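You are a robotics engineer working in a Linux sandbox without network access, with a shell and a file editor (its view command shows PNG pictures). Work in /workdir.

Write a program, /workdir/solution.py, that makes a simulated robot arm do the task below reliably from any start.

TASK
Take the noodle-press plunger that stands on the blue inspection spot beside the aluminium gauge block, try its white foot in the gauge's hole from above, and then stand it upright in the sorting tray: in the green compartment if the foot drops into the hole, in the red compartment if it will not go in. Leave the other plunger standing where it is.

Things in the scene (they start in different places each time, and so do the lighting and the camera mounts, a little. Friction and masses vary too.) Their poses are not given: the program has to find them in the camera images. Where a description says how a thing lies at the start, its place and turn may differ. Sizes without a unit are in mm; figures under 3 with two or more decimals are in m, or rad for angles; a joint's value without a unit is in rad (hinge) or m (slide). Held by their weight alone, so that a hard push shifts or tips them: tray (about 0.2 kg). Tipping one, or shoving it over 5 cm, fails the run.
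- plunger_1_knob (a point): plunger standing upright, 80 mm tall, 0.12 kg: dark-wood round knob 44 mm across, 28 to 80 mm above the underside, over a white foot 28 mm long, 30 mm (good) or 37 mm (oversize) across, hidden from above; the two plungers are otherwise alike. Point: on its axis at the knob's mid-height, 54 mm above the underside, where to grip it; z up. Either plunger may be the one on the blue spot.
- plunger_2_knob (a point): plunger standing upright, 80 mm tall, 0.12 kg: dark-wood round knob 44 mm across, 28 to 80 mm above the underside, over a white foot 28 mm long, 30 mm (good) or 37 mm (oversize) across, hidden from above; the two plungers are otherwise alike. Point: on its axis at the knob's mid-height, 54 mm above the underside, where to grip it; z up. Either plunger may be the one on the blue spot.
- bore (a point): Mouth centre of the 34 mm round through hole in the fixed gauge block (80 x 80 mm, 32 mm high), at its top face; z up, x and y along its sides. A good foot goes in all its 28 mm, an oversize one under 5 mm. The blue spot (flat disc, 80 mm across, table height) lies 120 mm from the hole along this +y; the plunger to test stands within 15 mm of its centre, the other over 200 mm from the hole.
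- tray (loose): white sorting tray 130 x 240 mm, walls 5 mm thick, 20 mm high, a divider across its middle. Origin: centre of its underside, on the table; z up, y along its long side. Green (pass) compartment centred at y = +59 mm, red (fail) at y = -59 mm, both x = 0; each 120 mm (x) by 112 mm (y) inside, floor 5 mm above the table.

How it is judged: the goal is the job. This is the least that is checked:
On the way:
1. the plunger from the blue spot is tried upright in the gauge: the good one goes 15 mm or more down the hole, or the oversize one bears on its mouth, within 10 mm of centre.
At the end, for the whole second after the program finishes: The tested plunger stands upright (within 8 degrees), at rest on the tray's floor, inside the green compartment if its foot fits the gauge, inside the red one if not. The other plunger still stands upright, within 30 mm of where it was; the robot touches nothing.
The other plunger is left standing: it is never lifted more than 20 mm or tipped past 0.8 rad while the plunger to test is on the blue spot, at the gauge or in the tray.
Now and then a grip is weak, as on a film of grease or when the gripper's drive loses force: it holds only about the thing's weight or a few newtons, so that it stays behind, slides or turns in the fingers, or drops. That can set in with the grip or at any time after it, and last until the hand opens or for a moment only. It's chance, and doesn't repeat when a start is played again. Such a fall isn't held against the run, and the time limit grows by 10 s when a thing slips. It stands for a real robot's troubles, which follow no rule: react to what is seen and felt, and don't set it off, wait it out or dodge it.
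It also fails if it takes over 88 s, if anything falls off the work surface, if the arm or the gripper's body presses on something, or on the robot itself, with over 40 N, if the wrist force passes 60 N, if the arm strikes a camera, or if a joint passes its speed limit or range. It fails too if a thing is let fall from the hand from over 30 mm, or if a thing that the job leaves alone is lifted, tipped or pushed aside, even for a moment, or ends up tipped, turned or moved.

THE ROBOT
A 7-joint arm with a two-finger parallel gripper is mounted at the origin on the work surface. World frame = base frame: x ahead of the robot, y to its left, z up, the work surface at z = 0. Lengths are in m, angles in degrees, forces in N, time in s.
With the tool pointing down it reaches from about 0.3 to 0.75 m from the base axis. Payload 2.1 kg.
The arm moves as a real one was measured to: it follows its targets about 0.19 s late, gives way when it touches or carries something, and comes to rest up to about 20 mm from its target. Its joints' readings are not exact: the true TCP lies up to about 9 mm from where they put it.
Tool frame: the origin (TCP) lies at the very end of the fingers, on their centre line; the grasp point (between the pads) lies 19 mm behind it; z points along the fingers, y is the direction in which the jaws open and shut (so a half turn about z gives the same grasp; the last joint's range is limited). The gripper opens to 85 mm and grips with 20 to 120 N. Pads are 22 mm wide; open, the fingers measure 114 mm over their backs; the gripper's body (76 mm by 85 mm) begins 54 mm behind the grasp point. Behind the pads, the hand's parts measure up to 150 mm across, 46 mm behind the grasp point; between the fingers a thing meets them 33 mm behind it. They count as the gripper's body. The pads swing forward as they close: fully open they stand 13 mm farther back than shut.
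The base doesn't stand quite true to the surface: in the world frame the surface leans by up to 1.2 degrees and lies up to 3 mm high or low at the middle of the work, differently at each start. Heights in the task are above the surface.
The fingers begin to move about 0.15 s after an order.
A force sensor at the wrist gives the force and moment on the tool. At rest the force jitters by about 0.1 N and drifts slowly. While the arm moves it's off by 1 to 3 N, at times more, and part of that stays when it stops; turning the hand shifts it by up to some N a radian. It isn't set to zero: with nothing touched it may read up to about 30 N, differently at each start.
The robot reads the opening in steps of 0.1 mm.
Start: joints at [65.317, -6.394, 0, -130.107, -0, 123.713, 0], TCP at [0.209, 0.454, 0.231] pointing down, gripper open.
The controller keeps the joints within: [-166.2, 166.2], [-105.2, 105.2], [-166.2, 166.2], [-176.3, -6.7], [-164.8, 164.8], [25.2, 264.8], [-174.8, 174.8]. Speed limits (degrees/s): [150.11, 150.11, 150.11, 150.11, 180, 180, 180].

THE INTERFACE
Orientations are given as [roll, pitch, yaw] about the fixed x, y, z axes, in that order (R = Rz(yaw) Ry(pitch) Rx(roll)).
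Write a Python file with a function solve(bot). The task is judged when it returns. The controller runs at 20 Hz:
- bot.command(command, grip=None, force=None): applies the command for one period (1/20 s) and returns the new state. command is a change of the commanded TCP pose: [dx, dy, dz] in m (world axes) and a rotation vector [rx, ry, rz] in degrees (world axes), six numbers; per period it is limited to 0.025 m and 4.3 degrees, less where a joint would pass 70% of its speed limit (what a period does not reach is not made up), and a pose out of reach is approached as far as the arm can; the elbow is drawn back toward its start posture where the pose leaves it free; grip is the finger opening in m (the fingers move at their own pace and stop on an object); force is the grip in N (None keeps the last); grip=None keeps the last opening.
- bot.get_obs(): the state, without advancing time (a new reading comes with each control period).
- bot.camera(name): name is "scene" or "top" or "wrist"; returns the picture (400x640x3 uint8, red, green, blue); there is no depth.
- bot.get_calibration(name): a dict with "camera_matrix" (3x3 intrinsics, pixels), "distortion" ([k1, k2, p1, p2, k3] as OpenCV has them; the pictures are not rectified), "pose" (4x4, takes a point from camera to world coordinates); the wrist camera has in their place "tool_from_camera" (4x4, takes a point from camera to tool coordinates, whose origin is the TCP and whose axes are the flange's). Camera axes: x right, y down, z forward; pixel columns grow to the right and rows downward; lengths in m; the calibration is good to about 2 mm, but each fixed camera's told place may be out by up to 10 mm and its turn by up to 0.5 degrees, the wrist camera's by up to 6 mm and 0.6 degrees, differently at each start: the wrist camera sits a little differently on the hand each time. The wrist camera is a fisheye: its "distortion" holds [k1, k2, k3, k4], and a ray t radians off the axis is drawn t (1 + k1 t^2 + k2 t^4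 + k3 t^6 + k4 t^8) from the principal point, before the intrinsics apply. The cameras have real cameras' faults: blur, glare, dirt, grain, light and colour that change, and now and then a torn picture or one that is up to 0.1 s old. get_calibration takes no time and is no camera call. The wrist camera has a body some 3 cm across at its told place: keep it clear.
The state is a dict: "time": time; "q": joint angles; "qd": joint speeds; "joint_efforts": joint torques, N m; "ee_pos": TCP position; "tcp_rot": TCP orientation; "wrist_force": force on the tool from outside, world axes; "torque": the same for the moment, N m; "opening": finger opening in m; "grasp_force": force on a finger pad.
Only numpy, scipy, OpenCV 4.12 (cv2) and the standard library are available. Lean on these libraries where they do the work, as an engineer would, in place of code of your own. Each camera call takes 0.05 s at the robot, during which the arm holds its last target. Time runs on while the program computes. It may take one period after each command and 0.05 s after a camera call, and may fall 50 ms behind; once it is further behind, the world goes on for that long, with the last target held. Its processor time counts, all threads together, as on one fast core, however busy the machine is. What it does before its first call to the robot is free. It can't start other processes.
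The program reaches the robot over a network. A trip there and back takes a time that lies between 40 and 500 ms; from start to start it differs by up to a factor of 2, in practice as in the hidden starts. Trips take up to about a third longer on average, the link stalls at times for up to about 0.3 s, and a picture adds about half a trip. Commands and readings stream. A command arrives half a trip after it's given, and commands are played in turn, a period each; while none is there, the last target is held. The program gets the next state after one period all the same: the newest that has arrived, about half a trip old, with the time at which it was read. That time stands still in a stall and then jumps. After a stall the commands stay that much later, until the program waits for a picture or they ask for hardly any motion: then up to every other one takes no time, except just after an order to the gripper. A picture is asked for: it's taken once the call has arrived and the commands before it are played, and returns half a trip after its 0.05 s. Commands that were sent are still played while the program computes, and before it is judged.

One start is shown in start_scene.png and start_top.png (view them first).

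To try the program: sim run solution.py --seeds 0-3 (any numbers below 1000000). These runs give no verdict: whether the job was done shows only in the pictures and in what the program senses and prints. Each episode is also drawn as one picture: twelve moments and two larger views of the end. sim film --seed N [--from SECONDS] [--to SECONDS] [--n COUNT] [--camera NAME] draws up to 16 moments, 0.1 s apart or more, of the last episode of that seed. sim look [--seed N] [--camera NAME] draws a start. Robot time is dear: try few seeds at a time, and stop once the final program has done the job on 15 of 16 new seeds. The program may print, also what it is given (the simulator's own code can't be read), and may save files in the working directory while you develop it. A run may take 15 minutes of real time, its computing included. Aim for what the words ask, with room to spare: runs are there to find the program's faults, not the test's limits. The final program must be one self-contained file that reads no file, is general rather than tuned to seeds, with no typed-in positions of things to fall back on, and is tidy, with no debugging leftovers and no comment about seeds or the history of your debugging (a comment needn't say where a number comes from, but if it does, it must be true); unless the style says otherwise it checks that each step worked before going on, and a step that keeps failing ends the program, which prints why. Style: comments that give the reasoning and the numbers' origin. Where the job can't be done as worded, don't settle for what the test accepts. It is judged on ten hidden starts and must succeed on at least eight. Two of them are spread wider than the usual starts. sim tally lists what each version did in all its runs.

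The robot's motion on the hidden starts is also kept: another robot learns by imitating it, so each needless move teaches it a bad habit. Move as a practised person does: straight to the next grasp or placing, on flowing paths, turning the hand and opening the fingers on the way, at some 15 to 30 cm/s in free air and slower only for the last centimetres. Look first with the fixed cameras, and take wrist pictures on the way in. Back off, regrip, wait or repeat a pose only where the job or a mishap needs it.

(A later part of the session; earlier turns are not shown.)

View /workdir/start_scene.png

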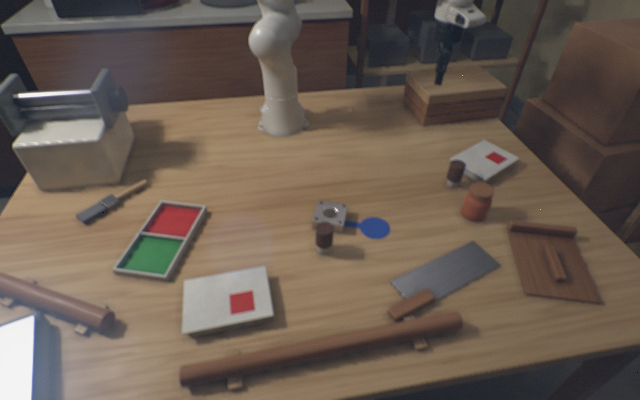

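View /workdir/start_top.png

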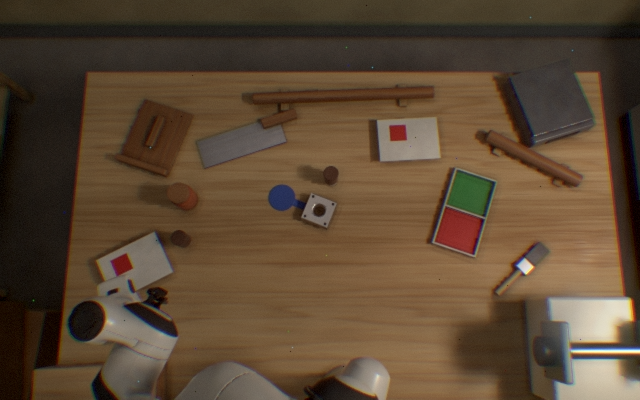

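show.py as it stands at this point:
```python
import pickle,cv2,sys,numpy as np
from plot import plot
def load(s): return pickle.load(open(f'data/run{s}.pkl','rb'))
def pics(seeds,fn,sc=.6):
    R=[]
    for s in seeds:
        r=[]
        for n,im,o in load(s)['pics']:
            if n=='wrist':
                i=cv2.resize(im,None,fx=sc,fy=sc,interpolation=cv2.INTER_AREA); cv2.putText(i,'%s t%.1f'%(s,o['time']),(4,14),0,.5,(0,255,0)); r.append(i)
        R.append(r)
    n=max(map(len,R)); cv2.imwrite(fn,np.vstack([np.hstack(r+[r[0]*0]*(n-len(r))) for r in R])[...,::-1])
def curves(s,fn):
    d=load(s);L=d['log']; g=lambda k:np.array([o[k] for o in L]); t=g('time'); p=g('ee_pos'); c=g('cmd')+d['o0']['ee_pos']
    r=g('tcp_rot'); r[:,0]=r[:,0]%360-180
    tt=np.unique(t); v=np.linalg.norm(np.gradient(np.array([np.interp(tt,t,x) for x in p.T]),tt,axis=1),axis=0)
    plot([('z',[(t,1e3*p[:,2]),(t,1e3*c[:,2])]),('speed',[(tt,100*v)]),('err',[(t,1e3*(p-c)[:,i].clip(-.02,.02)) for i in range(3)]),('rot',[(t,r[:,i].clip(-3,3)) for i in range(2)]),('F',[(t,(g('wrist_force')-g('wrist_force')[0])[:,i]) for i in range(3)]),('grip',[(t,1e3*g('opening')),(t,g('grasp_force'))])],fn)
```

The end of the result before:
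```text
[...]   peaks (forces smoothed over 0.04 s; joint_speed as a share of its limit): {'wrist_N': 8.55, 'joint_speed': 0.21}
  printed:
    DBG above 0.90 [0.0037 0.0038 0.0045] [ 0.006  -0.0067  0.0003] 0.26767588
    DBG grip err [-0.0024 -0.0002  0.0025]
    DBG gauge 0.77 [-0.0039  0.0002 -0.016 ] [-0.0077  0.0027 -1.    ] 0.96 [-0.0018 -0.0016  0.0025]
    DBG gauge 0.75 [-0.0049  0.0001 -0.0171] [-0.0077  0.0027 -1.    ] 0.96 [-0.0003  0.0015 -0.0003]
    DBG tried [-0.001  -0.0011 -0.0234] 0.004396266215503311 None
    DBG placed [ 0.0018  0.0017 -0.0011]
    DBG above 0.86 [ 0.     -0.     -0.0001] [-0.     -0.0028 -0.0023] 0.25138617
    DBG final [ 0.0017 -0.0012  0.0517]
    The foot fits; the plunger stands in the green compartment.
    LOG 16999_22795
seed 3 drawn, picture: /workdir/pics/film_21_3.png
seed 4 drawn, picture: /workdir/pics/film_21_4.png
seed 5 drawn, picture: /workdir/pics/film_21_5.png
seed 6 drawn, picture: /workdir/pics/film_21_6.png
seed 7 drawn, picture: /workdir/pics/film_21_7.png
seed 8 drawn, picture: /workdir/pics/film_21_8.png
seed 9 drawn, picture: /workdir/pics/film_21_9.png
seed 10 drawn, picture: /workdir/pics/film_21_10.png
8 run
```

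```bash
cd /workdir; python3 -c "
from show import *
R=[]
for s in range(3,11):
    W=[im for n,im,o in load(s)['pics'] if n=='wrist']
    c=np.vstack([W[1][110:330,230:470],W[2][110:330,230:470],W[-1][90:310,230:470]]); c=(255*(c/255.)**.7).astype(np.uint8); cv2.putText(c,str(s),(4,20),0,.7,(0,255,0),2); R.append(c)
cv2.imwrite('m1.png',np.hstack(R)[...,::-1]); curves(7,'m2.png')"; sim tally
```

View /workdir/m1.png

View /workdir/m2.png

```text
version 1, grab.py: 3 runs, on seeds 0-2; peak wrist force 0 N, highest fall 0 mm, largest shift of a thing to be left alone 0 mm
version 2, exp1.py: 2 runs, on seeds 0-1; peak wrist force 1 N, highest fall 0 mm, largest shift of a thing to be left alone 0 mm
version 3, dev.py: 2 runs, on seeds 0-1; peak wrist force 7 N, highest fall 0 mm, largest shift of a thing to be left alone 0 mm
version 4, dev.py: 6 runs, on seeds 2-7; peak wrist force 12 N, highest fall 0 mm, largest shift of a thing to be left alone 0 mm
version 5, dev.py: 8 runs, on seeds 3-10; peak wrist force 12 N, highest fall 0 mm, largest shift of a thing to be left alone 0 mm
The program as it stands hasn't run.
```

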